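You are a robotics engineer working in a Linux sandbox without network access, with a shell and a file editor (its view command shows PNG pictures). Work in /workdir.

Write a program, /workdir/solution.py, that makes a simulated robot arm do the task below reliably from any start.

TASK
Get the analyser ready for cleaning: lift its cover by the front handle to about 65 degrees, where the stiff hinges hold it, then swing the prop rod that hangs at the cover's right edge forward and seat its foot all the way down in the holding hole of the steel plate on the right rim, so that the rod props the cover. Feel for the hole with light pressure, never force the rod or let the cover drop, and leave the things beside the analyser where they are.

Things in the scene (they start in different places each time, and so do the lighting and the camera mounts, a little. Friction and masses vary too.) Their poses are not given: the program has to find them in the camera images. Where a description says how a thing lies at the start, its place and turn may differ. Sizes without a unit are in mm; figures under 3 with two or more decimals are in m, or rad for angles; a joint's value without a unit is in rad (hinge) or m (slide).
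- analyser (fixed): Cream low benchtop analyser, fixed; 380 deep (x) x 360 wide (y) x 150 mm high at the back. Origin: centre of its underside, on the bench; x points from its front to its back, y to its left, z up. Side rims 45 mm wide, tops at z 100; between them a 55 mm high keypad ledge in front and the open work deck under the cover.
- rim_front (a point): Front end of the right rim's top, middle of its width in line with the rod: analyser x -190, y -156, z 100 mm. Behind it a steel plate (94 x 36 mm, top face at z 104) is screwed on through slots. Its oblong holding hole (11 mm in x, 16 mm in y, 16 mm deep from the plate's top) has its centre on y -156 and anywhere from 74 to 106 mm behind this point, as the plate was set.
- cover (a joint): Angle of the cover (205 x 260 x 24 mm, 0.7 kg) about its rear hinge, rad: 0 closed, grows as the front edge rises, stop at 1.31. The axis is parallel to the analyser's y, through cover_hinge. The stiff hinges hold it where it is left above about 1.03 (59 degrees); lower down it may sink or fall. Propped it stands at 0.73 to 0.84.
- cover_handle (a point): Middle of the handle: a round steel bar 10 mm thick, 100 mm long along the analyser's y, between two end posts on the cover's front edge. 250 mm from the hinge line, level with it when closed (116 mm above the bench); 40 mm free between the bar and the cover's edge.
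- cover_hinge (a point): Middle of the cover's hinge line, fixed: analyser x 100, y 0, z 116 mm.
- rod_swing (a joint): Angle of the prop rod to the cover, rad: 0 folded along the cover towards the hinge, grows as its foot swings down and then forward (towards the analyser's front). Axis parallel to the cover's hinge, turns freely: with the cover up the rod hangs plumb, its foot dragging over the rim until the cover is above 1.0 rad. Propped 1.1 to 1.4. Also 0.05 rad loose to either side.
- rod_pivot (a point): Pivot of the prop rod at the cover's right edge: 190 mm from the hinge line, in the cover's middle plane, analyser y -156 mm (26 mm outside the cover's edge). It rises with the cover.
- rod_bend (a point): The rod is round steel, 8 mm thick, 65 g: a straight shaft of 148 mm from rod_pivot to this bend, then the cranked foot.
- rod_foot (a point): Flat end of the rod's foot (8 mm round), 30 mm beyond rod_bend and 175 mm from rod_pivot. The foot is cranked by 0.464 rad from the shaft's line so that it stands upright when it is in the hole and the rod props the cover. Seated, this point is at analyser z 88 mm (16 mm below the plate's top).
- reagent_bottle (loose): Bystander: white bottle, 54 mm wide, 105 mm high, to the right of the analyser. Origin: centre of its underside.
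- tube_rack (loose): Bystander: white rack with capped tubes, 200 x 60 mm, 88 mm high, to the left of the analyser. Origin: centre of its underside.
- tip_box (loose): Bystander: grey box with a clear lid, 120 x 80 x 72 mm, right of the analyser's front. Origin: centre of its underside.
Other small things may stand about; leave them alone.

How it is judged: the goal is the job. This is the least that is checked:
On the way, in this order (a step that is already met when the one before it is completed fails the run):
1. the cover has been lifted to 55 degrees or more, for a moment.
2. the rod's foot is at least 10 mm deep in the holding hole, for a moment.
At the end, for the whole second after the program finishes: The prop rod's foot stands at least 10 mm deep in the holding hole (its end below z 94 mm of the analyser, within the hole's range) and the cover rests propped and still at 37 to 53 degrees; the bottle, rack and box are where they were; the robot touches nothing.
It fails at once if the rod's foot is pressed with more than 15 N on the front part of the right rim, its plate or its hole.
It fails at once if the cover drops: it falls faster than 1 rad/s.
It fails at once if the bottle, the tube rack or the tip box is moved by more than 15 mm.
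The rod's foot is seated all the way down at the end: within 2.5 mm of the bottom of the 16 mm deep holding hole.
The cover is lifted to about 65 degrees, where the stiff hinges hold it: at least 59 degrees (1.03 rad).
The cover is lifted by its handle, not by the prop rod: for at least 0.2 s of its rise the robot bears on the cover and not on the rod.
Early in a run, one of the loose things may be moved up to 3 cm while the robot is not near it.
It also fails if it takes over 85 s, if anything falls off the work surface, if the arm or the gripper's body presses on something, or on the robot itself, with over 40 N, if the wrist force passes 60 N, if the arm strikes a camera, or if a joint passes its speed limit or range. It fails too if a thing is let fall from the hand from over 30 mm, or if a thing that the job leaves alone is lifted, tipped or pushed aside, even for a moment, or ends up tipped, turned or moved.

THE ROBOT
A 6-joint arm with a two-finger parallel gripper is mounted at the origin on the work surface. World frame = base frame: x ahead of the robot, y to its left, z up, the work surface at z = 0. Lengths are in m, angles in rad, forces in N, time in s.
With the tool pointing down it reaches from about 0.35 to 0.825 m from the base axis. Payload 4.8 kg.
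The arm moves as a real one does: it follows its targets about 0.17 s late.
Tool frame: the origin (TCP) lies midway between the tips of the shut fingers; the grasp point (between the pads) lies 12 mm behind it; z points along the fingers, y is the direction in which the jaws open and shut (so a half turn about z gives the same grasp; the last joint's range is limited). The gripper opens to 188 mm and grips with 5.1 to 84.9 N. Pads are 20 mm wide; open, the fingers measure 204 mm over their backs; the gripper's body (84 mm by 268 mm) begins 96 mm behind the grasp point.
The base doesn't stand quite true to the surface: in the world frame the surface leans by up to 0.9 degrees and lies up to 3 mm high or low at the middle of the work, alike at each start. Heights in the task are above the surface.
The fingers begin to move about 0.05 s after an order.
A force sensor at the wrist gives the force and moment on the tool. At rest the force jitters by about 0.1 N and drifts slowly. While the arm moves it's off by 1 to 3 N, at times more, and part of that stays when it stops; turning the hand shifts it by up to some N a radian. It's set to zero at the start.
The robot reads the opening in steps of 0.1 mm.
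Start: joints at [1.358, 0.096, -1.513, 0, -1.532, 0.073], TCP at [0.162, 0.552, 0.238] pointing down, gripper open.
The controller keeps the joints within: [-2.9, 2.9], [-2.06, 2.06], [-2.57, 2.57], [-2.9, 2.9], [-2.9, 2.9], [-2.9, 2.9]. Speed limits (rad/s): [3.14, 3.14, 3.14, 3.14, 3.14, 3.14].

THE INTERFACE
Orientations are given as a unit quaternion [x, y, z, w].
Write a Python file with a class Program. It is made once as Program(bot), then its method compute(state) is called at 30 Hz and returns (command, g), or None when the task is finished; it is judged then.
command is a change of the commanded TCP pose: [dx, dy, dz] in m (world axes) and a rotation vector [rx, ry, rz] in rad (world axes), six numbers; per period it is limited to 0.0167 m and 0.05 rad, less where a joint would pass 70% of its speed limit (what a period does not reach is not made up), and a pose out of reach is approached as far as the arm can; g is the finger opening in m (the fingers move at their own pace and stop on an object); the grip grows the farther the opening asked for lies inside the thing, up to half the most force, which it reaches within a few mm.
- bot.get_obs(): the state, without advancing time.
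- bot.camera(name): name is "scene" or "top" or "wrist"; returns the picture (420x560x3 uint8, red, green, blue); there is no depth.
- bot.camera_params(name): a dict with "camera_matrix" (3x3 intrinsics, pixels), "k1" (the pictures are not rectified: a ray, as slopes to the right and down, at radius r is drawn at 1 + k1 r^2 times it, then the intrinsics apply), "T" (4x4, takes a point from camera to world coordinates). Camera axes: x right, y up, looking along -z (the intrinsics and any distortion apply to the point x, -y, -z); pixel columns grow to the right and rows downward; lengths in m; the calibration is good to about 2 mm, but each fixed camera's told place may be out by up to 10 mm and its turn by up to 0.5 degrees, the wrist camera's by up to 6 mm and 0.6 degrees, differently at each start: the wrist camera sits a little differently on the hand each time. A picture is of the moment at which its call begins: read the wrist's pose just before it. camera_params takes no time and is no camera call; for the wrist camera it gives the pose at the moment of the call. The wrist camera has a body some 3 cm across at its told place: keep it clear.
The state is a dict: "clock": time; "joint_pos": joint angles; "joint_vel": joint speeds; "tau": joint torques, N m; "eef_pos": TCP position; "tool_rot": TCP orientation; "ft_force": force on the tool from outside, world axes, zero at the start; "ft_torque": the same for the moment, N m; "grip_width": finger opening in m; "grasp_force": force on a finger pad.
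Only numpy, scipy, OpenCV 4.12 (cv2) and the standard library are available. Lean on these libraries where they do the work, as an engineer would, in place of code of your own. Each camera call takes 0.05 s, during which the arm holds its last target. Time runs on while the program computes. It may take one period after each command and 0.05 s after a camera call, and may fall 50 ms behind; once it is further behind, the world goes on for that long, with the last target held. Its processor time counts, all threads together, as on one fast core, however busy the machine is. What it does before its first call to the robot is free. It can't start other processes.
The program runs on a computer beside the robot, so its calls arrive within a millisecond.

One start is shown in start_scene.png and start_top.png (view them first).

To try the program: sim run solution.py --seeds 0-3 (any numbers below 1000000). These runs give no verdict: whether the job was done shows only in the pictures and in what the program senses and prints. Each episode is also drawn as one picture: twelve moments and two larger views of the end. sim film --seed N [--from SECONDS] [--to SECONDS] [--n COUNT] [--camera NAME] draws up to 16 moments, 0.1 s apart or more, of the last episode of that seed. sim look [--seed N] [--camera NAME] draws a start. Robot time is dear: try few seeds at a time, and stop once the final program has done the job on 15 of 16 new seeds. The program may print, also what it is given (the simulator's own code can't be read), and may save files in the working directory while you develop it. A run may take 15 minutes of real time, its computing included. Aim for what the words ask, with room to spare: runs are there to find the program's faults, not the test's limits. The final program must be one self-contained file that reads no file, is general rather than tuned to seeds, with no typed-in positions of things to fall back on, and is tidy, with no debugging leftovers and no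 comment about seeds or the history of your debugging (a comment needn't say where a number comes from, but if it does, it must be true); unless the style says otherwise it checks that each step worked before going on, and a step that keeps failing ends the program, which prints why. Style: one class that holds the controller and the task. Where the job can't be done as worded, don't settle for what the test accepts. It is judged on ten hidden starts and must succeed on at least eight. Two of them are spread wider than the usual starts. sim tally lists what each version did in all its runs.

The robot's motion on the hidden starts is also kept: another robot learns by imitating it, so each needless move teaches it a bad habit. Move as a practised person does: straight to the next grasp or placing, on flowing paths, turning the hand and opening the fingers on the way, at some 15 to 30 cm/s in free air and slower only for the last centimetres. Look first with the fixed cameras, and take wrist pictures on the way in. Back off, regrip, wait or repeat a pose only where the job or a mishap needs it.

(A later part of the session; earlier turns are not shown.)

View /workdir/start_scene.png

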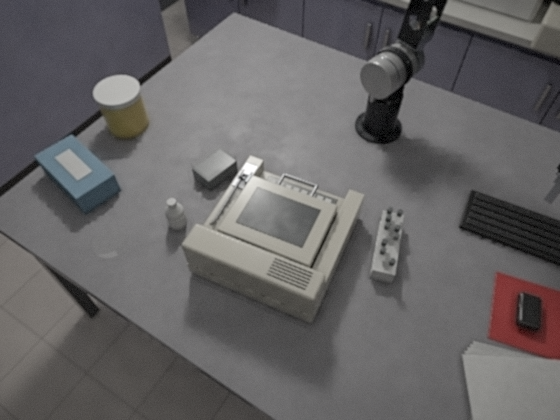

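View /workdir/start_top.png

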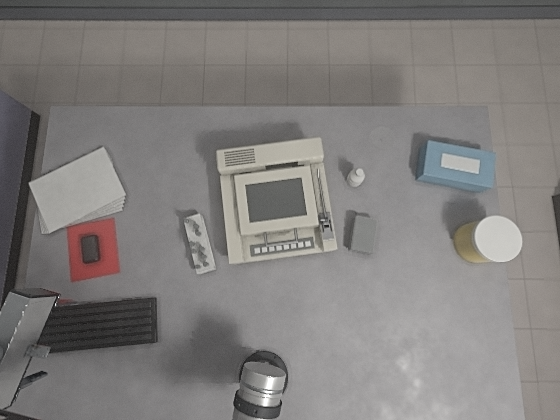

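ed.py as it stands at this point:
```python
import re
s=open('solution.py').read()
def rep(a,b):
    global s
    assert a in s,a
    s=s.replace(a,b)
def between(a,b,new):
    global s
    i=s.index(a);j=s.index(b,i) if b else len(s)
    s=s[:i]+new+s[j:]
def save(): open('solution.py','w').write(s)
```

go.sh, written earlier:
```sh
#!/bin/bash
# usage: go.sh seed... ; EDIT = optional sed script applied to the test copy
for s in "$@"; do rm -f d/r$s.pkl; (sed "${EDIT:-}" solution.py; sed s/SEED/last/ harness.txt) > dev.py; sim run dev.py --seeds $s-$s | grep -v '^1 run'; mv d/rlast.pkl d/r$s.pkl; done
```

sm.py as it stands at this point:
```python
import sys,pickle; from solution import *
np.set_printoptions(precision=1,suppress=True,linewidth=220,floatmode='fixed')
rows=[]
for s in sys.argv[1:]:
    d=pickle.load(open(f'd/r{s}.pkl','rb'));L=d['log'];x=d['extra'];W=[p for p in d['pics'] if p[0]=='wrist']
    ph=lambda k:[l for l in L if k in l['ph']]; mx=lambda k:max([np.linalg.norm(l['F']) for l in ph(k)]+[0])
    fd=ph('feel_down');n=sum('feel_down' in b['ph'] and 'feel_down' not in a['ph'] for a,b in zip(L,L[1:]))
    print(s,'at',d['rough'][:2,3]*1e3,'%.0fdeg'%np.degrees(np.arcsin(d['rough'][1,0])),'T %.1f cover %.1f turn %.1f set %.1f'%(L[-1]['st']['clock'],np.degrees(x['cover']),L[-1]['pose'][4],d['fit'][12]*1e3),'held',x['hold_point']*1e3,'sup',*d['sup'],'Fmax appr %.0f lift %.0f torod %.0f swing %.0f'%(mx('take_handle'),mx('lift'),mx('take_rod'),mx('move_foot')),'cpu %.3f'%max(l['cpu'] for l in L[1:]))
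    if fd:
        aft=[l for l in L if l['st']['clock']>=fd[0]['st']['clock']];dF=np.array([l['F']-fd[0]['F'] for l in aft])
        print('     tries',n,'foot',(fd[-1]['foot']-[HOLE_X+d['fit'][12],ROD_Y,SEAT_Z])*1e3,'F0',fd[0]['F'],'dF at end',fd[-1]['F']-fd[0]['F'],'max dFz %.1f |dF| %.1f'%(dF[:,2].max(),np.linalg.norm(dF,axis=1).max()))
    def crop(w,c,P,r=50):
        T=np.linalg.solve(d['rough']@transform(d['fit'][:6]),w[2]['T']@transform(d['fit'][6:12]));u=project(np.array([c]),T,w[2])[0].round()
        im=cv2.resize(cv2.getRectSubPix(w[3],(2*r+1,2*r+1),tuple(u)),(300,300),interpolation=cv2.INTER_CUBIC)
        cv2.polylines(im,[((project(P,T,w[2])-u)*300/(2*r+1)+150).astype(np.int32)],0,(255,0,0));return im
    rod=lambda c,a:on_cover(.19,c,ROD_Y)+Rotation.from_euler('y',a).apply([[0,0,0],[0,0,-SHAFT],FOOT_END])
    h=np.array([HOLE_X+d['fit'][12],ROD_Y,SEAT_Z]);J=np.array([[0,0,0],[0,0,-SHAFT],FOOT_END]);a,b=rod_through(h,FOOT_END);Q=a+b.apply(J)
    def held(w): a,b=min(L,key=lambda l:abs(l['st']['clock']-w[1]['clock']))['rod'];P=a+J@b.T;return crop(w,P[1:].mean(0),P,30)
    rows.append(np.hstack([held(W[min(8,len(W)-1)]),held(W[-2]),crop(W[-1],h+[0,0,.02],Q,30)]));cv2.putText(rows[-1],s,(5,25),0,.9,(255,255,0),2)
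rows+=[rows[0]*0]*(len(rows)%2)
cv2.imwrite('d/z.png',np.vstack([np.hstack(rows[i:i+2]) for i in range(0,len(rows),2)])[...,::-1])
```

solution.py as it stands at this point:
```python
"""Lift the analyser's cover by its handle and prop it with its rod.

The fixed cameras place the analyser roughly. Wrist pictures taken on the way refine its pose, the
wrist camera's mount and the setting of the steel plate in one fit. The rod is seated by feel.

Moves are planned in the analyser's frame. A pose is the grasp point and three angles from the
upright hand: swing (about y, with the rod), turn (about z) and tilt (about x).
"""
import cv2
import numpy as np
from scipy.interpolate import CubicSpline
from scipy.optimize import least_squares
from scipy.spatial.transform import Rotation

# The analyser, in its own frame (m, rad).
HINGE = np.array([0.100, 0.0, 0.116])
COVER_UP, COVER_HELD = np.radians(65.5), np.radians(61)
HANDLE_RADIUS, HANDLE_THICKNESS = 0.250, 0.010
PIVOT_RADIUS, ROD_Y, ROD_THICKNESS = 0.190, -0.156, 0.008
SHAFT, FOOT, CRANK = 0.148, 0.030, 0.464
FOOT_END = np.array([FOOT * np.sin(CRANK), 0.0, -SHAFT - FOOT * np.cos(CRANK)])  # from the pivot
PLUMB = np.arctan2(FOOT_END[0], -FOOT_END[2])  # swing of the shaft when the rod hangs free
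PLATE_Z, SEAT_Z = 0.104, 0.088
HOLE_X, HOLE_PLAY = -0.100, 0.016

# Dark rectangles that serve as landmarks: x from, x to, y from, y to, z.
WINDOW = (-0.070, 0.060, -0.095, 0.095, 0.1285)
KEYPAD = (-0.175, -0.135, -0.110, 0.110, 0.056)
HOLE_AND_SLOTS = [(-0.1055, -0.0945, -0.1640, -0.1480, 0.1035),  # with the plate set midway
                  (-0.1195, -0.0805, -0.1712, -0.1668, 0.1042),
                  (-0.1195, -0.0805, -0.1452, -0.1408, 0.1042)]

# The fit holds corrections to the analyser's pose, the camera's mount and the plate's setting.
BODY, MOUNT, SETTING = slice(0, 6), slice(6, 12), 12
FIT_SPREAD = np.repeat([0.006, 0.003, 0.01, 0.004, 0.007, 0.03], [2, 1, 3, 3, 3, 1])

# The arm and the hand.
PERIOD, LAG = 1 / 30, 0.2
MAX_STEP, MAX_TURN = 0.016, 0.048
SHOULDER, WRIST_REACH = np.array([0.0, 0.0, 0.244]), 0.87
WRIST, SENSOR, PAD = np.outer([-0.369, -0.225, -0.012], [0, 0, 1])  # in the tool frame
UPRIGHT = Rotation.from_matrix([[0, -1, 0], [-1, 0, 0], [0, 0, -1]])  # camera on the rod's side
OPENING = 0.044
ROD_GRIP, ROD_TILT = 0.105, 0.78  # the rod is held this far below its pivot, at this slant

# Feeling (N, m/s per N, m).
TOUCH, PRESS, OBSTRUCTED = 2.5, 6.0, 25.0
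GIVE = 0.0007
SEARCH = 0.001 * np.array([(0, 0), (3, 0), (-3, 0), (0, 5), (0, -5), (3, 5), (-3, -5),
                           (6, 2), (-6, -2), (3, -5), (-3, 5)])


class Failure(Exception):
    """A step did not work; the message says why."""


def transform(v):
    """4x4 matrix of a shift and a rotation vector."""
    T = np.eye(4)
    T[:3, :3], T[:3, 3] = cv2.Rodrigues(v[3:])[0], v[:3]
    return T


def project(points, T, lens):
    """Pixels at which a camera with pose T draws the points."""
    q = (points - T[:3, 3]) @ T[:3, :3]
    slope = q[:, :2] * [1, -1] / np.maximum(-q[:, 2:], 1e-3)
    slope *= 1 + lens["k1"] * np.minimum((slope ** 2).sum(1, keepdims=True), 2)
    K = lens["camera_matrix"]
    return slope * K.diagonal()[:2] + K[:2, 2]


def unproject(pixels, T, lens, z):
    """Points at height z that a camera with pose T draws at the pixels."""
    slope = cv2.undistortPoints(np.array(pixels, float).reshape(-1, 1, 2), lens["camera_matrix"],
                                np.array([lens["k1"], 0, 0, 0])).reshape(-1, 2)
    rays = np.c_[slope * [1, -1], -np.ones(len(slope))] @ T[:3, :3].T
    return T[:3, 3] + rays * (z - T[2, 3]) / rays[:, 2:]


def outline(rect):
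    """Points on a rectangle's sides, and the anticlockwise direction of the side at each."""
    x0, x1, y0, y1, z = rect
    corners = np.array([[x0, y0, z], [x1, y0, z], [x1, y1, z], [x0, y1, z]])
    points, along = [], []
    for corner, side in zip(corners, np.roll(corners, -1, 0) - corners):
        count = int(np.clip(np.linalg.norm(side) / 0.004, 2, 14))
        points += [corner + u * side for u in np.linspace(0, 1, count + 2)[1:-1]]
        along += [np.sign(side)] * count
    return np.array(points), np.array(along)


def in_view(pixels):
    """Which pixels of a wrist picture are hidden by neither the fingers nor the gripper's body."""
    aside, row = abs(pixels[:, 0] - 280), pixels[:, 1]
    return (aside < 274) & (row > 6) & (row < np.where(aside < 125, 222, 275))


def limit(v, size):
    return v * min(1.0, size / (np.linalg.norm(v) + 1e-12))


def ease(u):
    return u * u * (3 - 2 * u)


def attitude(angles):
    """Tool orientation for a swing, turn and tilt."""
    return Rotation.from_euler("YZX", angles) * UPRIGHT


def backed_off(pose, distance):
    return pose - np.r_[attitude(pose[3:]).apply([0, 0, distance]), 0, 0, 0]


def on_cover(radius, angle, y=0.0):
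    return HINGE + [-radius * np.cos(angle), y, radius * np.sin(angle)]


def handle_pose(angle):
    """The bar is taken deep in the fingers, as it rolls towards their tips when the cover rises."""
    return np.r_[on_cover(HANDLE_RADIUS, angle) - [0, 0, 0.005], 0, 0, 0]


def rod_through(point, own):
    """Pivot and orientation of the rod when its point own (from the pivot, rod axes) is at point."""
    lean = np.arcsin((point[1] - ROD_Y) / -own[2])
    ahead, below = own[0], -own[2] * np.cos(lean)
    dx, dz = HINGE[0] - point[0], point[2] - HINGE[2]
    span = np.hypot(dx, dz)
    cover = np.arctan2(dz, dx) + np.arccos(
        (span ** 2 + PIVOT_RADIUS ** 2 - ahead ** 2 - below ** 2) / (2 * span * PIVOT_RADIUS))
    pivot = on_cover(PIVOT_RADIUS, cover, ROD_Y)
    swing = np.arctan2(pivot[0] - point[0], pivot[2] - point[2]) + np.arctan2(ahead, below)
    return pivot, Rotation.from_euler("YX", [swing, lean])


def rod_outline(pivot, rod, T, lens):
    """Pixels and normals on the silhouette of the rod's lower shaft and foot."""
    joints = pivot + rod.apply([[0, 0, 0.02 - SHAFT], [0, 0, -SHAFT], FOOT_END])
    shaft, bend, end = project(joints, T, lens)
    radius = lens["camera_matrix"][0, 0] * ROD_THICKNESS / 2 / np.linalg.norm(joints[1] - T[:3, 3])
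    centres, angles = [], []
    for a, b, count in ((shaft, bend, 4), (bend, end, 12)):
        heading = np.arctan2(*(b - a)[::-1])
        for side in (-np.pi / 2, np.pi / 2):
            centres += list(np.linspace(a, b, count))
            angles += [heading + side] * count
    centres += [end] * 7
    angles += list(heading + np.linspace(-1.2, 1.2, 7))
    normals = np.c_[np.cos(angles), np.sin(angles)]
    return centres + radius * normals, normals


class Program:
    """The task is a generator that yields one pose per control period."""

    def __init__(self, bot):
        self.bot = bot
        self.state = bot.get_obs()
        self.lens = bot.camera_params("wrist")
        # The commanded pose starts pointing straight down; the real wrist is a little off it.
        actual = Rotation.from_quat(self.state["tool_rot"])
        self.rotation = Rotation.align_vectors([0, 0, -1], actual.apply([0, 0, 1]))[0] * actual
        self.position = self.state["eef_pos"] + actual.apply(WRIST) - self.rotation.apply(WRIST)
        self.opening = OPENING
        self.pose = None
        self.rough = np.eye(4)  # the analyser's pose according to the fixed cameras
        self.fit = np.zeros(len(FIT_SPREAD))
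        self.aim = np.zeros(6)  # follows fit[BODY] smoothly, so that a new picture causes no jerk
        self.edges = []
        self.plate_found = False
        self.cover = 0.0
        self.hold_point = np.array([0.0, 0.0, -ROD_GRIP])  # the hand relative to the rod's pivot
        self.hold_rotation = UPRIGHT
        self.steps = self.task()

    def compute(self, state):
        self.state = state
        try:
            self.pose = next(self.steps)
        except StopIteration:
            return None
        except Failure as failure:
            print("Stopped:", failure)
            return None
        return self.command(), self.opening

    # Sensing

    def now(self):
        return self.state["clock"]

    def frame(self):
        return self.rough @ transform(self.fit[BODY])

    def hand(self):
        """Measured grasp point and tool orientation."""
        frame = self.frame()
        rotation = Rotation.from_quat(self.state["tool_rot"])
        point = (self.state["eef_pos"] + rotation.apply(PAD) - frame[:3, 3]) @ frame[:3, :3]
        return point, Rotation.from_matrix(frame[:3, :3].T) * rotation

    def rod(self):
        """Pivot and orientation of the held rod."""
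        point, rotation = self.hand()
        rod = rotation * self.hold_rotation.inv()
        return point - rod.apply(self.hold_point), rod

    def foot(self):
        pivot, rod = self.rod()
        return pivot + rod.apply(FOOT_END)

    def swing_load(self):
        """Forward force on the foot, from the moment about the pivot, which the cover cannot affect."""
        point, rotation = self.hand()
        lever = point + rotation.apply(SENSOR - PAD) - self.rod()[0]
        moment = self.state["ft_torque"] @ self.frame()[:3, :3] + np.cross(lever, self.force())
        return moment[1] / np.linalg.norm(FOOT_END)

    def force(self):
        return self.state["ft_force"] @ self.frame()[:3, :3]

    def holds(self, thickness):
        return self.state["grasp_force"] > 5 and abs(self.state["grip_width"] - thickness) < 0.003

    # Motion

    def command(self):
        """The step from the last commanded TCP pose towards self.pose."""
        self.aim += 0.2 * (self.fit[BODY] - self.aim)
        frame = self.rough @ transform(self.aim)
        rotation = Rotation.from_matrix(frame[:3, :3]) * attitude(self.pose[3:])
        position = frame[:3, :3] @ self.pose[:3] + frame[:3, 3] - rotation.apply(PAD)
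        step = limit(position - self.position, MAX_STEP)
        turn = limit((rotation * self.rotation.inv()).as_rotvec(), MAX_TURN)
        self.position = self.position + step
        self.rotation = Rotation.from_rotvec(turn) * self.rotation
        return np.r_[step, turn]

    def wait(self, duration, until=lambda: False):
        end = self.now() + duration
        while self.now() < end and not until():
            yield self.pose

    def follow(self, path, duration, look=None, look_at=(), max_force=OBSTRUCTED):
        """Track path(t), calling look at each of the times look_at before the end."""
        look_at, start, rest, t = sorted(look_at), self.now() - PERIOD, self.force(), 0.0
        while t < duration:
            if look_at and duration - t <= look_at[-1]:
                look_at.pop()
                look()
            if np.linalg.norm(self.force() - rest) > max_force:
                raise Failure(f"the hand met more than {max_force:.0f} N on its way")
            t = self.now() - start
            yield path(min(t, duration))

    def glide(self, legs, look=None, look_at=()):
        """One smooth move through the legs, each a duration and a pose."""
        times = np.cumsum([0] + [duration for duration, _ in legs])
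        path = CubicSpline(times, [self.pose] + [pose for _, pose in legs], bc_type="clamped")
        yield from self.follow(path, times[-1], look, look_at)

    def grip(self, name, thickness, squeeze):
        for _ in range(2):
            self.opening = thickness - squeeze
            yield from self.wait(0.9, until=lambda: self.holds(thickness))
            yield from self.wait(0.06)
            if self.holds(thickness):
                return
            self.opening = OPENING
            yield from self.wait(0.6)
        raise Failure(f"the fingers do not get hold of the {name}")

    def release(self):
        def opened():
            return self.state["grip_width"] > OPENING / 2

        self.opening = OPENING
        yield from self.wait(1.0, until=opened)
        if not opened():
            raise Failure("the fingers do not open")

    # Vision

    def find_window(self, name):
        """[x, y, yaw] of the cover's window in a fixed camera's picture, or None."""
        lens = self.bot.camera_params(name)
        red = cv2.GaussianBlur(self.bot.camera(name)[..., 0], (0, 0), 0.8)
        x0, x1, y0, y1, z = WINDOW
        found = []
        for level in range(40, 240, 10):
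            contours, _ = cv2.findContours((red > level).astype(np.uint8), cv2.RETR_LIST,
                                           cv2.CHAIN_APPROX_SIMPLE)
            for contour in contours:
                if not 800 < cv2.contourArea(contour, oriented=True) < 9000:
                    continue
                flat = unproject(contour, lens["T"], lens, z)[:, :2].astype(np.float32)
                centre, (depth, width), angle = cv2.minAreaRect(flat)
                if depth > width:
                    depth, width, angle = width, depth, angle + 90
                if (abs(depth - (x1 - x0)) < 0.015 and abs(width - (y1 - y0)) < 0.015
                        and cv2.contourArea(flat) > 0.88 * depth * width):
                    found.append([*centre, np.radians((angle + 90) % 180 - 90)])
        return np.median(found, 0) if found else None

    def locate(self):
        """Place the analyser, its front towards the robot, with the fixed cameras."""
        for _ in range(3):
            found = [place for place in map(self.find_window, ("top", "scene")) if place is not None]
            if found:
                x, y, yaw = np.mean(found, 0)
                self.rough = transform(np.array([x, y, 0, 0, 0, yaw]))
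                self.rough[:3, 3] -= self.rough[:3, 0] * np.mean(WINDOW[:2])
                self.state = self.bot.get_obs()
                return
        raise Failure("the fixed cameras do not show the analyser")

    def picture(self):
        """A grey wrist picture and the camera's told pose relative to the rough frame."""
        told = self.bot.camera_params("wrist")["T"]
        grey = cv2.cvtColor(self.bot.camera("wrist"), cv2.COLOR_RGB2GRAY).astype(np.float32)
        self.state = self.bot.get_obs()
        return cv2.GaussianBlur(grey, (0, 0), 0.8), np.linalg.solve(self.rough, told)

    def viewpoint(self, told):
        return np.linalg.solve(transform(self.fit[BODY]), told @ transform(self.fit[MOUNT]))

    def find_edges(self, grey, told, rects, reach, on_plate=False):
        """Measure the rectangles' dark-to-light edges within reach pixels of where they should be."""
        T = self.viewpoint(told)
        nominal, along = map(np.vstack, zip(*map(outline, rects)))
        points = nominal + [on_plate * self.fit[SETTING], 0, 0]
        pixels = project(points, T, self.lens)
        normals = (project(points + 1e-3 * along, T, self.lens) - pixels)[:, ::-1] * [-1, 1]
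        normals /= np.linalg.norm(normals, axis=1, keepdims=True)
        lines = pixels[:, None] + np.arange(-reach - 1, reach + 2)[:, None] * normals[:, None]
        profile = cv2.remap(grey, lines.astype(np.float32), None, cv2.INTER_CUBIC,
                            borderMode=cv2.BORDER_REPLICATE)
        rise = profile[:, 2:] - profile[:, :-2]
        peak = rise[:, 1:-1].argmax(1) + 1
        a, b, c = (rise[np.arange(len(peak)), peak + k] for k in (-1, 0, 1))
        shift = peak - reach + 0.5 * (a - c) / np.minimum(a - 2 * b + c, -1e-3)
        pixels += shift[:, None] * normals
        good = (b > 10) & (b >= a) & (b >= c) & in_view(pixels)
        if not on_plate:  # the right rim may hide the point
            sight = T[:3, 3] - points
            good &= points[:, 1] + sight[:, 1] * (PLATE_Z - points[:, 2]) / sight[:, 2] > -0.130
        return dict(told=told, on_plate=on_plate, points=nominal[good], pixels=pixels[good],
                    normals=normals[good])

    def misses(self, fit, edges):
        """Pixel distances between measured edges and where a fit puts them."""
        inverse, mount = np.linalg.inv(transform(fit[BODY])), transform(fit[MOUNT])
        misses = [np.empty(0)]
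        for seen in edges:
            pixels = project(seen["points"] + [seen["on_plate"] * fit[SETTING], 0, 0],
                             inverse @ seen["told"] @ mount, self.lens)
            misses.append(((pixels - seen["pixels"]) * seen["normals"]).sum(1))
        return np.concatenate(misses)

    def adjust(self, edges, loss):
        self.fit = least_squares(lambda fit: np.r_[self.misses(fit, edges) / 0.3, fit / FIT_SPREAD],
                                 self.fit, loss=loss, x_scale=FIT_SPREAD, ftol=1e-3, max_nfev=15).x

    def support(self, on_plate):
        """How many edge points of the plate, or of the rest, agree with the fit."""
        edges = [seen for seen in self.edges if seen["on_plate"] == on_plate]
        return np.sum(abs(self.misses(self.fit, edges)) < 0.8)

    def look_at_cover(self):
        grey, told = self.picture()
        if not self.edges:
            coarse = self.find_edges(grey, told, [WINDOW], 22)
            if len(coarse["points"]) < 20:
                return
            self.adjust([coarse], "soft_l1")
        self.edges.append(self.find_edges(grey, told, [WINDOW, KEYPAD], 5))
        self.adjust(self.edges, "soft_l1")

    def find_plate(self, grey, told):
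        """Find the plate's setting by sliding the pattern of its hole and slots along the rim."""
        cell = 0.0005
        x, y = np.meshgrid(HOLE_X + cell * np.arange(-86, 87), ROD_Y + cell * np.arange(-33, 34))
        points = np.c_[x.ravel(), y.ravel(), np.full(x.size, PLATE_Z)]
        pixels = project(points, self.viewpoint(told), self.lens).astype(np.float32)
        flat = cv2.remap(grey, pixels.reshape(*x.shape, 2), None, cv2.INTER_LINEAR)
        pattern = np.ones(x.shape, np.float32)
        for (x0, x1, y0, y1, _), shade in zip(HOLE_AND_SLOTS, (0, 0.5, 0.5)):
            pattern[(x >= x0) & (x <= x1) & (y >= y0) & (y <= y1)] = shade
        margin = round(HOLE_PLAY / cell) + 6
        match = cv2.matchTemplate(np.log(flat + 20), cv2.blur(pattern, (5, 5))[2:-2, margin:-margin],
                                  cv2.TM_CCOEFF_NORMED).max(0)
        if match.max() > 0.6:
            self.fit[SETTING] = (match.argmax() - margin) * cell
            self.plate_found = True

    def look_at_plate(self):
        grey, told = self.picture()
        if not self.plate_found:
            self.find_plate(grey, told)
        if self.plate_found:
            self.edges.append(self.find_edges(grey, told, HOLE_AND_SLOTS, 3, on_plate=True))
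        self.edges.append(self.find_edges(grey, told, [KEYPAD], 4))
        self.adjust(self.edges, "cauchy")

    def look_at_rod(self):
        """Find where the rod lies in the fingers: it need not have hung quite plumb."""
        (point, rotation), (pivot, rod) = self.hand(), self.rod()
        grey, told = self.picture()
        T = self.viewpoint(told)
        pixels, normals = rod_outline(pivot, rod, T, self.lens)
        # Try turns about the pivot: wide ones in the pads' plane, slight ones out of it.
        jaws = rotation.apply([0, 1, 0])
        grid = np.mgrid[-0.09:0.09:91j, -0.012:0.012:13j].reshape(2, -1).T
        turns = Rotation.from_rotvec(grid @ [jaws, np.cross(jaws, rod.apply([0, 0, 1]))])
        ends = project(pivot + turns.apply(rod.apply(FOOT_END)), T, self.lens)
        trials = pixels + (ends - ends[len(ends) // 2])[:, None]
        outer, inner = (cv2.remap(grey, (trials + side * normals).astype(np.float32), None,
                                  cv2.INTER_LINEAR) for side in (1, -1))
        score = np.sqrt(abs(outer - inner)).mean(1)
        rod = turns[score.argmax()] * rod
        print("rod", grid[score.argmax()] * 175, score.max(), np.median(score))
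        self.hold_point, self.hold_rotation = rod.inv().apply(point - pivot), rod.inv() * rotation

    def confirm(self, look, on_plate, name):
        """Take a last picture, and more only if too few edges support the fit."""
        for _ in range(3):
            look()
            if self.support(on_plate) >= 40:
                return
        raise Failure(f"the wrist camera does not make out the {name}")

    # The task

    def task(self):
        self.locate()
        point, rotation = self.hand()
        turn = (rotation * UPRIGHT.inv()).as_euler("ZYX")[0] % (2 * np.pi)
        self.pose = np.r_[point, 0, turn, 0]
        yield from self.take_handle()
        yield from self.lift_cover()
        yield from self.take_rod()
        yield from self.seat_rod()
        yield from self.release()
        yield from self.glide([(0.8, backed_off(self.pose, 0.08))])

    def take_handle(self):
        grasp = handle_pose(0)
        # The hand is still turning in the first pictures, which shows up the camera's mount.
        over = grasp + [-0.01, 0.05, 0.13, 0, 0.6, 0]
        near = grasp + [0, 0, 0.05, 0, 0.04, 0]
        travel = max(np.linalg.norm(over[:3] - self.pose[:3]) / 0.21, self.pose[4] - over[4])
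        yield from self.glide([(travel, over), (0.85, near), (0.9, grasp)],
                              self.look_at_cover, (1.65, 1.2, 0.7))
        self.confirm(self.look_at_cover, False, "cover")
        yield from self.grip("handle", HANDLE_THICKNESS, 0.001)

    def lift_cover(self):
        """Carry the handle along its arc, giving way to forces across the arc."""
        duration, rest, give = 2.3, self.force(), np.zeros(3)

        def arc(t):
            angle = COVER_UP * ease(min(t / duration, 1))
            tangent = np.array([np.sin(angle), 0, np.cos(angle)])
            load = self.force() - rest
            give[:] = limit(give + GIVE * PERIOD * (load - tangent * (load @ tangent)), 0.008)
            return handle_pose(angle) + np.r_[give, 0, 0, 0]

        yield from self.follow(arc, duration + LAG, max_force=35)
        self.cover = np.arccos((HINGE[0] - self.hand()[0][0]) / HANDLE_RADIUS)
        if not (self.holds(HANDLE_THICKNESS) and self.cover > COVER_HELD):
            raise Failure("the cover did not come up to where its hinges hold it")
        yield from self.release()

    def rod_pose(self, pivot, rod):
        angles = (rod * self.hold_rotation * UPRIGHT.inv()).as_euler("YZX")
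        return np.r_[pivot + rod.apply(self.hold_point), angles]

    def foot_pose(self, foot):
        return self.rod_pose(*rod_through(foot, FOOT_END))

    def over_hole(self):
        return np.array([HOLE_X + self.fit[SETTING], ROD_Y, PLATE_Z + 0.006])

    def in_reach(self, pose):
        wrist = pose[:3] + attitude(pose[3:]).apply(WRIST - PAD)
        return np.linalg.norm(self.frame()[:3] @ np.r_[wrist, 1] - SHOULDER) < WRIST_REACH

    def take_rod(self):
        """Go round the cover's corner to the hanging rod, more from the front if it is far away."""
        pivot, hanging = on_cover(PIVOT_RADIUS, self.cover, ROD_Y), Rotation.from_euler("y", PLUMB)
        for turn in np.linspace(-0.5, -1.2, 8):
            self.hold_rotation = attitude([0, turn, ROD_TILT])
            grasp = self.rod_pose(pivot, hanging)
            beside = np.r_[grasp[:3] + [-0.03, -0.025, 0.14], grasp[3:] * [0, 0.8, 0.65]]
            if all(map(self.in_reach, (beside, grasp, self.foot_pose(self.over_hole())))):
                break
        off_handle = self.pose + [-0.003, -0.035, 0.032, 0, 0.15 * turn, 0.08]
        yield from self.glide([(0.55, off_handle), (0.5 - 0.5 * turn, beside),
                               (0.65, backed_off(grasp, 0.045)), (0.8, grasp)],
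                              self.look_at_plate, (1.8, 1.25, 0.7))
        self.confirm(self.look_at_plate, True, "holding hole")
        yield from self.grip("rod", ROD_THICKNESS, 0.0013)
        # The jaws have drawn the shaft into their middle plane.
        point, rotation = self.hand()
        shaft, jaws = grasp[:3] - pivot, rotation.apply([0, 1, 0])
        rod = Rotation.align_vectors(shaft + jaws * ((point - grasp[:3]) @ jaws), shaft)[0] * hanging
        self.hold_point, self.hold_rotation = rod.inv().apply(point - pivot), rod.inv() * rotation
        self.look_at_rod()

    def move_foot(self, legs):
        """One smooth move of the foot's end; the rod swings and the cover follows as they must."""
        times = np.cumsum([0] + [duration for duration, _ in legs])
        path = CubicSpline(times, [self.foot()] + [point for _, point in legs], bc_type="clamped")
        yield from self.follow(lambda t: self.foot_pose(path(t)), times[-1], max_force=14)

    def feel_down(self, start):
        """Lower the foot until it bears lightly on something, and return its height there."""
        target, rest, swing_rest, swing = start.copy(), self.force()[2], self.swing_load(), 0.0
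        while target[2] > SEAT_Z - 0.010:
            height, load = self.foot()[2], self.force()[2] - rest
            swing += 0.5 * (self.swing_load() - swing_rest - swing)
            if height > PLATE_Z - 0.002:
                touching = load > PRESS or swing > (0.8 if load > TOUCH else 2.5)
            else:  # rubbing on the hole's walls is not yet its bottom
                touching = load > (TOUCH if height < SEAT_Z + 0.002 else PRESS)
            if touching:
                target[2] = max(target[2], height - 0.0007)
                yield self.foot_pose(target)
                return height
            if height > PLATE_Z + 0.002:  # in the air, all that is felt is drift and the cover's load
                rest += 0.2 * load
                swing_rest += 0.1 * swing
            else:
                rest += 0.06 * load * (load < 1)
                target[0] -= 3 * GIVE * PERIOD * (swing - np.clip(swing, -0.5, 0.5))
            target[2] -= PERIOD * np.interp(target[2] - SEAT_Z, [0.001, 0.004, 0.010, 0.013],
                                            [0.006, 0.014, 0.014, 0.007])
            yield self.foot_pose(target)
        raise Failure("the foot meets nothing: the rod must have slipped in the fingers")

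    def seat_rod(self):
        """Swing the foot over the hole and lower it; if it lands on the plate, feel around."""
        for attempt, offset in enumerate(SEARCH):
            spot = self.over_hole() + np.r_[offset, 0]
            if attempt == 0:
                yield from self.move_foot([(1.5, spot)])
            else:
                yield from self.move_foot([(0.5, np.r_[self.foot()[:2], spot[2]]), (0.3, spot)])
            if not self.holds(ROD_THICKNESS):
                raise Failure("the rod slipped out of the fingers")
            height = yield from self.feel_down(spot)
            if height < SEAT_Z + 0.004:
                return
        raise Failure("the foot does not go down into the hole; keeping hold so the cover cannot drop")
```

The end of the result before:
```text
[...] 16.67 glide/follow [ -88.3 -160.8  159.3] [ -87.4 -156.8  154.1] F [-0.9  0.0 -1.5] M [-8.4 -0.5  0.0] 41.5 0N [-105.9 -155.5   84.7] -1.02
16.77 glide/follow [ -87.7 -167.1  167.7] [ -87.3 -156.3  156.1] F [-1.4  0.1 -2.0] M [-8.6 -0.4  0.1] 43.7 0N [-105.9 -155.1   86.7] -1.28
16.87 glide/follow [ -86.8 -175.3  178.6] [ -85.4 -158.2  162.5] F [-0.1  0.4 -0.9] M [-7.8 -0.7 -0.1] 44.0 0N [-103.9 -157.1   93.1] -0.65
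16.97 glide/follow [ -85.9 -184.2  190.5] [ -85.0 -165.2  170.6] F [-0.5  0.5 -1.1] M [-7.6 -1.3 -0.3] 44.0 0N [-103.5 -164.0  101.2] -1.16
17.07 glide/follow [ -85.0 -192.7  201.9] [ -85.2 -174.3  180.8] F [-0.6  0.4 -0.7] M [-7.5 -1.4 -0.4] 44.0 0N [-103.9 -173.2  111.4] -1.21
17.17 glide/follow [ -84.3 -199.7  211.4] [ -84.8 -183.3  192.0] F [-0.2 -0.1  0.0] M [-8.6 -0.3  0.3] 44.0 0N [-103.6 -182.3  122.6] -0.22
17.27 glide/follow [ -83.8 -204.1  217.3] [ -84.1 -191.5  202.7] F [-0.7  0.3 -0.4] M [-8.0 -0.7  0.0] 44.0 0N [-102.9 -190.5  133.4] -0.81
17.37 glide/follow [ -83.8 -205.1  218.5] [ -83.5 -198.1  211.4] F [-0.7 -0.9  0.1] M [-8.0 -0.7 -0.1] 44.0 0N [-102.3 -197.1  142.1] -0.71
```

```bash
cd /workdir; cat > hang.py <<'E'
import sys,pickle; from solution import *
from scipy.optimize import minimize
np.set_printoptions(precision=2,suppress=True,linewidth=220)
for s in sys.argv[1:]:
    d=pickle.load(open(f'd/r{s}.pkl','rb'));W=[p for p in d['pics'] if p[0]=='wrist'][5:8]
    V=[(cv2.GaussianBlur(cv2.cvtColor(w[3],cv2.COLOR_RGB2GRAY).astype(np.float32),(0,0),.8),np.linalg.solve(d['rough']@transform(d['fit'][:6]),w[2]['T']@transform(d['fit'][6:12])),w[2]) for w in W]
    def sc(x,V,long=True):
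        p=on_cover(.19,np.radians(x[0]),ROD_Y);r=Rotation.from_euler('YX',[PLUMB+np.radians(x[1]),np.radians(x[2])]);t=0
        for g,T,l in V:
            u,n=rod_outline(p,r,T,l)
            if long:
                P=p+r.apply(np.outer(np.linspace(.02,.125,16),[0,0,-1]));c=project(P,T,l);m=(c[-1]-c[0])[::-1]*[1,-1];m/=np.linalg.norm(m);rad=341*.004/np.linalg.norm(P-T[:3,3],axis=1)[:,None]
                u=np.r_[u,c+rad*m,c-rad*m];n=np.r_[n,np.tile(m,(32,1))]
            a,b=(cv2.remap(g,(u+k*n)[None].astype(np.float32),None,1) for k in(1,-1));t+=np.sqrt(abs(a-b)).mean()
        return t/len(V)
    C=np.arange(60,71,.1);one=[C[np.argmax([sc([c,0,0],[v],False) for c in C])] for v in V]
    r=min((minimize(lambda x:-sc(x,V),x0,method='Nelder-Mead',options=dict(initial_simplex=x0+np.r_[np.zeros((1,3)),np.eye(3)*.4])) for x0 in np.array([[one[-1]+k,k,j] for k in(-1,0,1) for j in(0,1)])),key=lambda r:r.fun)
    l=[l for l in d['log'] if 'lift' in l['ph']][-6]
    print(s,'%.1f'%np.degrees(d['extra']['cover']),np.array(one),r.x,'%.2f'%-r.fun,l['hand']*1e3,l['F'],(d['fit']-l['fit'])[:6]*1e3)
E
python3 hang.py 1 4 9 10
```

```text
1 64.7 [65.9 65.9 65.9] [64.92 -1.33  0.56] 4.37 [ -6.96  -1.47 343.51] [-5.74 -0.35  0.96] [-0.3  -0.95 -1.74  1.37  0.79 -3.58]
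4 64.4 [65.1 65.  65.1] [64.02 -1.43  0.43] 3.54 [ -8.35  -0.55 341.7 ] [-4.82 -0.4   1.54] [-0.32  0.28 -0.09  2.93  2.11  1.26]
9 64.6 [66.7 66.5 66.4] [65.18 -1.78  0.99] 3.36 [ -7.22  -0.09 344.66] [-6.25 -0.58  1.2 ] [-0.    1.86 -3.04  8.68 -1.28  3.91]
10 64.6 [65.7 65.8 65.8] [64.58 -1.64  0.71] 4.40 [ -7.69  -1.86 343.54] [-4.67 -1.15  0.64] [-0.39 -0.77 -1.6   3.62  0.69 -3.56]
```

```bash
cd /workdir; python3 - <<'E'
from ed import *
between('PLUMB =','\n','HANGING = 0.05  # usual swing of the shaft when the rod hangs free')
rep('PLUMB','HANGING')
between('    def look_at_rod','    def confirm','''    def find_rod(self, pivot, rod):
        """The turn about the pivot from the expected to the pictured rod, or None if it is not seen."""
        jaws = self.hand()[1].apply([0, 1, 0])
        grey, told = self.picture()
        T = self.viewpoint(told)
        pixels, normals = rod_outline(pivot, rod, T, self.lens)
        # Try wide turns in the pads' plane and slight ones out of it.
        grid = np.mgrid[-0.08:0.08:81j, -0.016:0.016:17j].reshape(2, -1).T
        turns = Rotation.from_rotvec(grid @ [jaws, np.cross(jaws, rod.apply([0, 0, 1]))])
        ends = project(pivot + turns.apply(rod.apply(FOOT_END)), T, self.lens)
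        trials = pixels + (ends - ends[len(ends) // 2])[:, None]
        outer, inner = (cv2.remap(grey, (trials + side * normals).astype(np.float32), None,
                                  cv2.INTER_LINEAR) for side in (1, -1))
        score = np.sqrt(abs(outer - inner)).mean(1)
        return turns[score.argmax()] if score.max() > 1.25 * np.median(score) else None

    def look_at_rod(self):
        """Correct where the rod lies in the fingers, and return how far that moves the foot."""
        foot, (pivot, rod) = self.foot(), self.rod()
        turn = self.find_rod(pivot, rod)
        if turn is not None:
            self.note_hold(pivot, turn * rod)
        return np.linalg.norm(self.foot() - foot)

''')
rep('''    def foot(self)''','''    def note_hold(self, pivot, rod):
        """Remember how the hand holds the rod, given the rod's present pose."""
        point, rotation = self.hand()
        self.hold_point, self.hold_rotation = rod.inv().apply(point - pivot), rod.inv() * rotation

    def foot(self)''')
between('        rod = Rotation.align_vectors(shaft','        self.look_at_rod()','''        drawn = shaft + jaws * ((point - grasp[:3]) @ jaws)
        self.note_hold(pivot, Rotation.align_vectors(drawn, shaft)[0] * hanging)
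''')
rep('height > PLATE_Z - 0.002','height > PLATE_Z - 0.004')
rep('[0.001, 0.004, 0.010, 0.013]','[0.000, 0.003, 0.009, 0.012]')
between('        for attempt, offset in',None,'''        offsets = list(SEARCH)
        spot = self.over_hole()
        yield from self.move_foot([(1.5, spot)])
        looked_again = False
        while True:
            if not self.holds(ROD_THICKNESS):
                raise Failure("the rod slipped out of the fingers")
            height = yield from self.feel_down(spot)
            if height < SEAT_Z + 0.003:
                return
            if not offsets:
                raise Failure("the foot does not go into the hole; holding on so the cover cannot drop")
            corrected = not looked_again and self.look_at_rod() > 0.002
            looked_again = True
            spot = self.over_hole() + (0 if corrected else np.r_[offsets.pop(0), 0])
            yield from self.move_foot([(0.5, np.r_[self.foot()[:2], spot[2]]), (0.4, spot)])
''')
rep('[(0, 0), (3, 0), (-3, 0), (0, 5), (0, -5), (3, 5), (-3, -5),\n                           (6, 2), (-6, -2), (3, -5), (-3, 5)]','[(-3, 0), (3, 0), (0, -5), (0, 5), (-6, -2), (6, 2), (-3, -5), (3, 5),\n                           (3, -5), (-3, 5)]')
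rep('Forward force on the foot, from the moment about the pivot, which the cover cannot affect.','Force that swings the foot forward, from the moment about the pivot: the cover adds none.')
save()
E
sed -i '/def feel_down/,$d' harness.txt; sed -i 's/,held(W\[-2\])//; s/len(rows)%2/-len(rows)%3/; s/rows\[i:i+2\]/rows[i:i+3]/; s/len(rows),2)/len(rows),3)/' sm.py
python3 - <<'E'
from ed import *
between('        yield from self.release()\n        yield from self.glide([(0.8','    def take_handle','        yield from self.leave_rod()\n\n')
import ed
ed.s+='''
    def leave_rod(self):
        seated = self.rod()
        yield from self.release()
        yield from self.glide([(0.8, backed_off(self.pose, 0.08))])
        turn = self.find_rod(*seated)
        if turn is None or turn.magnitude() > 0.06:
            raise Failure("the rod was seated, but the wrist camera does not show it standing there")
'''
save()
E
P='s/^        return turns\[score/        print((grid[score.argmax()]*175).round(1), round(score.max()\/np.median(score),2))\n&/'; echo "$P" > pr.sed
EDIT="$P; s/np.array(\[HOLE_X + self.fit\[SETTING\], ROD_Y,/np.array([HOLE_X + self.fit[SETTING]-.0045, ROD_Y,/" ./go.sh 20
EDIT="$P; s/np.array(\[HOLE_X + self.fit\[SETTING\], ROD_Y,/np.array([HOLE_X + self.fit[SETTING], ROD_Y+.006,/" ./go.sh 21
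EDIT="$P; s/linspace(-0.5, -1.2, 8)/linspace(-1.0, -1.2, 3)/" ./go.sh 22
python3 sm.py 20 21 22
```

View /workdir/d/z.png

```text
seed 20: ran (22.7 s)
  peaks (forces smoothed over 0.04 s; joint_speed as a share of its limit): {'wrist_N': 7.9, 'joint_speed': 0.26}
  printed:
    [-1.4 -0.4] 1.86
    [ 1.1 -0.4] 1.72
    [-3.8  0.7] 1.34
seed 20 drawn, picture: /workdir/pics/film_23_20.png
seed 21: ran (17.95 s)
  peaks (forces smoothed over 0.04 s; joint_speed as a share of its limit): {'wrist_N': 9.22, 'joint_speed': 0.25}
  printed:
    [-0.7 -0.4] 1.45
    [4.2 0.4] 1.33
seed 21 drawn, picture: /workdir/pics/film_24_21.png
seed 22: ran (18.08 s)
  peaks (forces smoothed over 0.04 s; joint_speed as a share of its limit): {'wrist_N': 7.77, 'joint_speed': 0.21}
  printed:
    [-2.4 -0.7] 1.69
    [-4.9  0.7] 1.34
seed 22 drawn, picture: /workdir/pics/film_25_22.png
20 at [574.5 -61.0] 0deg T 21.3 cover 64.6 turn -0.5 set 9.8 held [   0.5    1.9 -104.8] sup 352 187 Fmax appr 4 lift 9 torod 4 swing 7 cpu 0.027
     tries 3 foot [-1.1  0.3 -0.9] F0 [ 0.0 -1.1 -0.9] dF at end [1.7 0.0 3.2] max dFz 6.1 |dF| 6.4
21 at [623.1 -40.4] -12deg T 16.6 cover 64.2 turn -0.5 set -8.9 held [   0.6    1.5 -105.9] sup 360 190 Fmax appr 3 lift 10 torod 5 swing 5 cpu 0.020
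     tries 1 foot [ 0.0  6.1 -0.4] F0 [-0.1 -0.2 -1.0] dF at end [ 0.8 -0.4  3.1] max dFz 4.0 |dF| 4.1
22 at [582.4  34.1] 4deg T 16.7 cover 64.6 turn -1.0 set -2.6 held [  -0.2    0.3 -104.8] sup 322 174 Fmax appr 4 lift 9 torod 4 swing 3 cpu 0.024
     tries 1 foot [-0.1  0.0 -1.5] F0 [-0.2  0.9  1.2] dF at end [-0.5 -1.8  1.5] max dFz 2.5 |dF| 2.9
```

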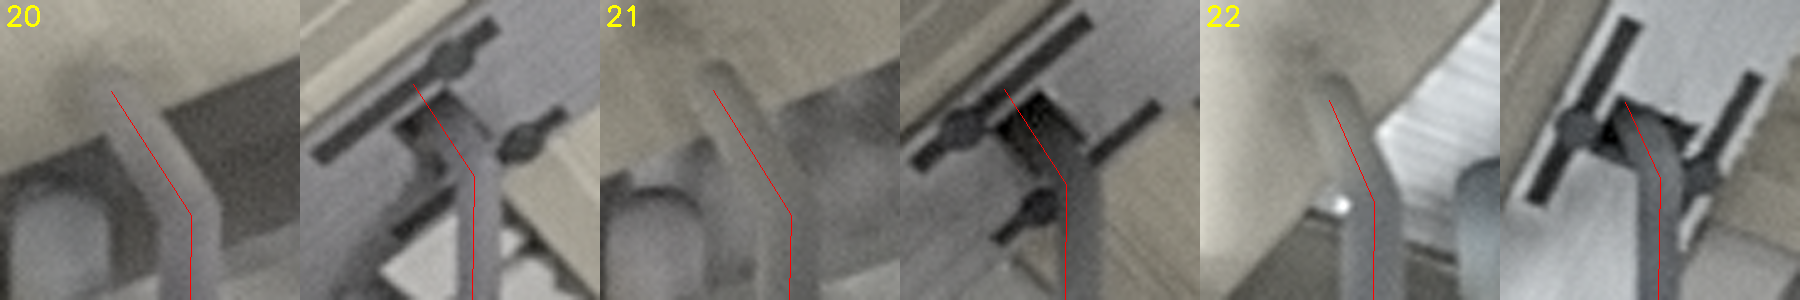

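```bash
cd /workdir; python3 - <<'E'
from ed import *
between('    def find_rod','    def confirm','''    def list_holds(self, pivot, rod):
        """The ways the rod may lie in the fingers, around the expected one, with their outlines."""
        point, rotation = self.hand()
        jaws = rotation.apply([0, 1, 0])
        # Wide turns about the pivot in the pads' plane, slight ones out of it.
        grid = np.mgrid[-0.08:0.08:81j, -0.016:0.016:17j].reshape(2, -1).T
        rods = Rotation.from_rotvec(grid @ [jaws, np.cross(jaws, rod.apply([0, 0, 1]))]) * rod
        T = self.viewpoint(self.told_pose())
        pixels, normals = rod_outline(pivot, rod, T, self.lens)
        ends = project(pivot + rods.apply(FOOT_END), T, self.lens)
        outlines = pixels + (ends - ends[len(ends) // 2])[:, None]
        return dict(points=rods.inv().apply(point - pivot), rotations=rods.inv() * rotation,
                    sides=np.float32([outlines + normals, outlines - normals]),
                    score=np.zeros(len(grid)))

    def look_at_rod(self):
        """Choose the hold that fits all pictures so far: the rod stays put, its background moves."""
        grey, _ = self.picture()
        outer, inner = (cv2.remap(grey, side, None, cv2.INTER_LINEAR) for side in self.holds["sides"])
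        self.holds["score"] += np.sqrt(abs(outer - inner)).mean(1)
        best = self.holds["score"].argmax()
        self.hold_point, self.hold_rotation = self.holds["points"][best], self.holds["rotations"][best]

    def cover_from_behind(self, pivot):
        """The part of the scene camera's picture that shows the window of the propped cover."""
        lens = self.bot.camera_params("scene")
        centre = self.frame()[:3] @ np.r_[(HINGE + pivot) / 2 * [1, 0, 1], 1]
        pixel = project(centre[None], lens["T"], lens)[0]
        return cv2.getRectSubPix(self.bot.camera("scene"), (71, 71), tuple(pixel))

''')
between('    def note_hold','    def foot(self)','')
between('    def picture','    def viewpoint','''    def told_pose(self):
        """The wrist camera's told pose, relative to the analyser's rough frame."""
        return np.linalg.solve(self.rough, self.bot.camera_params("wrist")["T"])

    def picture(self):
        told = self.told_pose()
        grey = cv2.cvtColor(self.bot.camera("wrist"), cv2.COLOR_RGB2GRAY).astype(np.float32)
        self.state = self.bot.get_obs()
        return cv2.GaussianBlur(grey, (0, 0), 0.8), told

''')
rep('self.note_hold(pivot, Rot','self.holds = self.list_holds(pivot, Rot')
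rep('        self.hold_rotation = UPRIGHT\n','        self.hold_rotation = UPRIGHT\n        self.holds = None\n')
rep('def move_foot(self, legs)','def move_foot(self, legs, look_at=())')
rep('times[-1], max_force=14)','times[-1],\n                               self.look_at_rod, look_at, max_force=14)')
rep('SEAT_Z + 0.002 else','SEAT_Z + 0.0005 else');rep('2.5, 6.0, 25.0','2.5, 5.5, 25.0')
between('        offsets = list(SEARCH)',None,'''        for attempt, offset in enumerate(SEARCH):
            spot = self.over_hole() + np.r_[offset, 0]
            if attempt == 0:
                yield from self.move_foot([(1.5, spot)], look_at=(0.75, 0.3))
            else:
                yield from self.move_foot([(0.5, np.r_[self.foot()[:2], spot[2]]), (0.4, spot)])
            if not self.holds(ROD_THICKNESS):
                raise Failure("the rod slipped out of the fingers")
            height = yield from self.feel_down(spot)
            if height < SEAT_Z + 0.003:
                return
        raise Failure("the foot does not go into the hole; holding on so that the cover cannot drop")

    def leave_rod(self):
        pivot, _ = self.rod()
        self.opening = OPENING
        yield self.pose
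        before = self.cover_from_behind(pivot)
        yield from self.release()
        yield from self.glide([(0.8, backed_off(self.pose, 0.08))])
        if cv2.matchTemplate(self.cover_from_behind(pivot), before, cv2.TM_CCOEFF_NORMED).max() < 0.8:
            raise Failure("the cover moved when the rod was let go")
''')
rep('[(-3, 0), (3, 0), (0, -5), (0, 5), (-6, -2), (6, 2), (-3, -5), (3, 5),\n                           (3, -5), (-3, 5)])','[(0, 0), (-3, 0), (3, 0), (0, -5), (0, 5), (-6, -2), (6, 2),\n                           (-3, -5), (3, 5), (3, -5), (-3, 5)])  # around the hole as seen')
save()
E
./go.sh 21 30 31; python3 sm.py 21 30 31
```

View /workdir/d/z.png

```text
seed 21: stopped at 4.77 s: the program stopped with an error, or used up its computing time (4.77 s)
  peaks (forces smoothed over 0.04 s; joint_speed as a share of its limit): {'wrist_N': 1.76, 'joint_speed': 0.21}
  printed:
    Traceback (most recent call last):
      File "/workdir/dev.py", line 592, in compute
        t=_tm.process_time(); r=super().compute(st); t=_tm.process_time()-t
                                ~~~~~~~~~~~~~~~^^^^
      File "/workdir/dev.py", line 182, in compute
        self.pose = next(self.steps)
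                    ~~~~^^^^^^^^^^^^
      File "/workdir/dev.py", line 456, in task
        yield from self.take_handle()
      File "/workdir/dev.py", line 471, in take_handle
        yield from self.grip("handle", HANDLE_THICKNESS, 0.001)
      File "/workdir/dev.py", line 268, in grip
        yield from self.wait(0.9, until=lambda: self.holds(thickness))
      File "/workdir/dev.py", line 244, in wait
        while self.now() < end and not until():
                                       ~~~~~^^
      File "/workdir/dev.py", line 268, in <lambda>
        yield from self.wait(0.9, until=lambda: self.holds(thickness))
                                                ~~~~~~~~~~^^^^^^^^^^^
    TypeError: 'NoneType' object is not callable
seed 21 drawn, picture: /workdir/pics/film_26_21.png
seed 30: stopped at 4.67 s: the program stopped with an error, or used up its computing time (4.67 s)
  peaks (forces smoothed over 0.04 s; joint_speed as a share of its limit): {'wrist_N': 1.53, 'joint_speed': 0.22}
  printed:
    Traceback (most recent call last):
      File "/workdir/dev.py", line 592, in compute
        t=_tm.process_time(); r=super().compute(st); t=_tm.process_time()-t
                                ~~~~~~~~~~~~~~~^^^^
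      File "/workdir/dev.py", line 182, in compute
        self.pose = next(self.steps)
                    ~~~~^^^^^^^^^^^^
      File "/workdir/dev.py", line 456, in task
        yield from self.take_handle()
      File "/workdir/dev.py", line 471, in take_handle
        yield from self.grip("handle", HANDLE_THICKNESS, 0.001)
      File "/workdir/dev.py", line 268, in grip
        yield from self.wait(0.9, until=lambda: self.holds(thickness))
      File "/workdir/dev.py", line 244, in wait
        while self.now() < end and not until():
                                       ~~~~~^^
      File "/workdir/dev.py", line 268, in <lambda>
        yield from self.wait(0.9, until=lambda: self.holds(thickness))
                                                ~~~~~~~~~~^^^^^^^^^^^
    TypeError: 'NoneType' object is not callable
seed 30 drawn, picture: /workdir/pics/film_27_30.png
seed 31: stopped at 4.93 s: the program stopped with an error, or used up its computing time (4.93 s)
  peaks (forces smoothed over 0.04 s; joint_speed as a share of its limit): {'wrist_N': 1.61, 'joint_speed': 0.21}
  printed:
    Traceback (most recent call last):
      File "/workdir/dev.py", line 592, in compute
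        t=_tm.process_time(); r=super().compute(st); t=_tm.process_time()-t
                                ~~~~~~~~~~~~~~~^^^^
      File "/workdir/dev.py", line 182, in compute
        self.pose = next(self.steps)
                    ~~~~^^^^^^^^^^^^
      File "/workdir/dev.py", line 456, in task
        yield from self.take_handle()
      File "/workdir/dev.py", line 471, in take_handle
        yield from self.grip("handle", HANDLE_THICKNESS, 0.001)
      File "/workdir/dev.py", line 268, in grip
        yield from self.wait(0.9, until=lambda: self.holds(thickness))
      File "/workdir/dev.py", line 244, in wait
        while self.now() < end and not until():
                                       ~~~~~^^
      File "/workdir/dev.py", line 268, in <lambda>
        yield from self.wait(0.9, until=lambda: self.holds(thickness))
                                                ~~~~~~~~~~^^^^^^^^^^^
    TypeError: 'NoneType' object is not callable
seed 31 drawn, picture: /workdir/pics/film_28_31.png
mv: cannot stat 'd/rlast.pkl': No such file or directory
mv: cannot stat 'd/rlast.pkl': No such file or directory
mv: cannot stat 'd/rlast.pkl': No such file or directory
Traceback (most recent call last):
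  File "/workdir/sm.py", line 5, in <module>
    d=pickle.load(open(f'd/r{s}.pkl','rb'));L=d['log'];x=d['extra'];W=[p for p in d['pics'] if p[0]=='wrist']
                  ~~~~^^^^^^^^^^^^^^^^^^^^
FileNotFoundError: [Errno 2] No such file or directory: 'd/r21.pkl'
```

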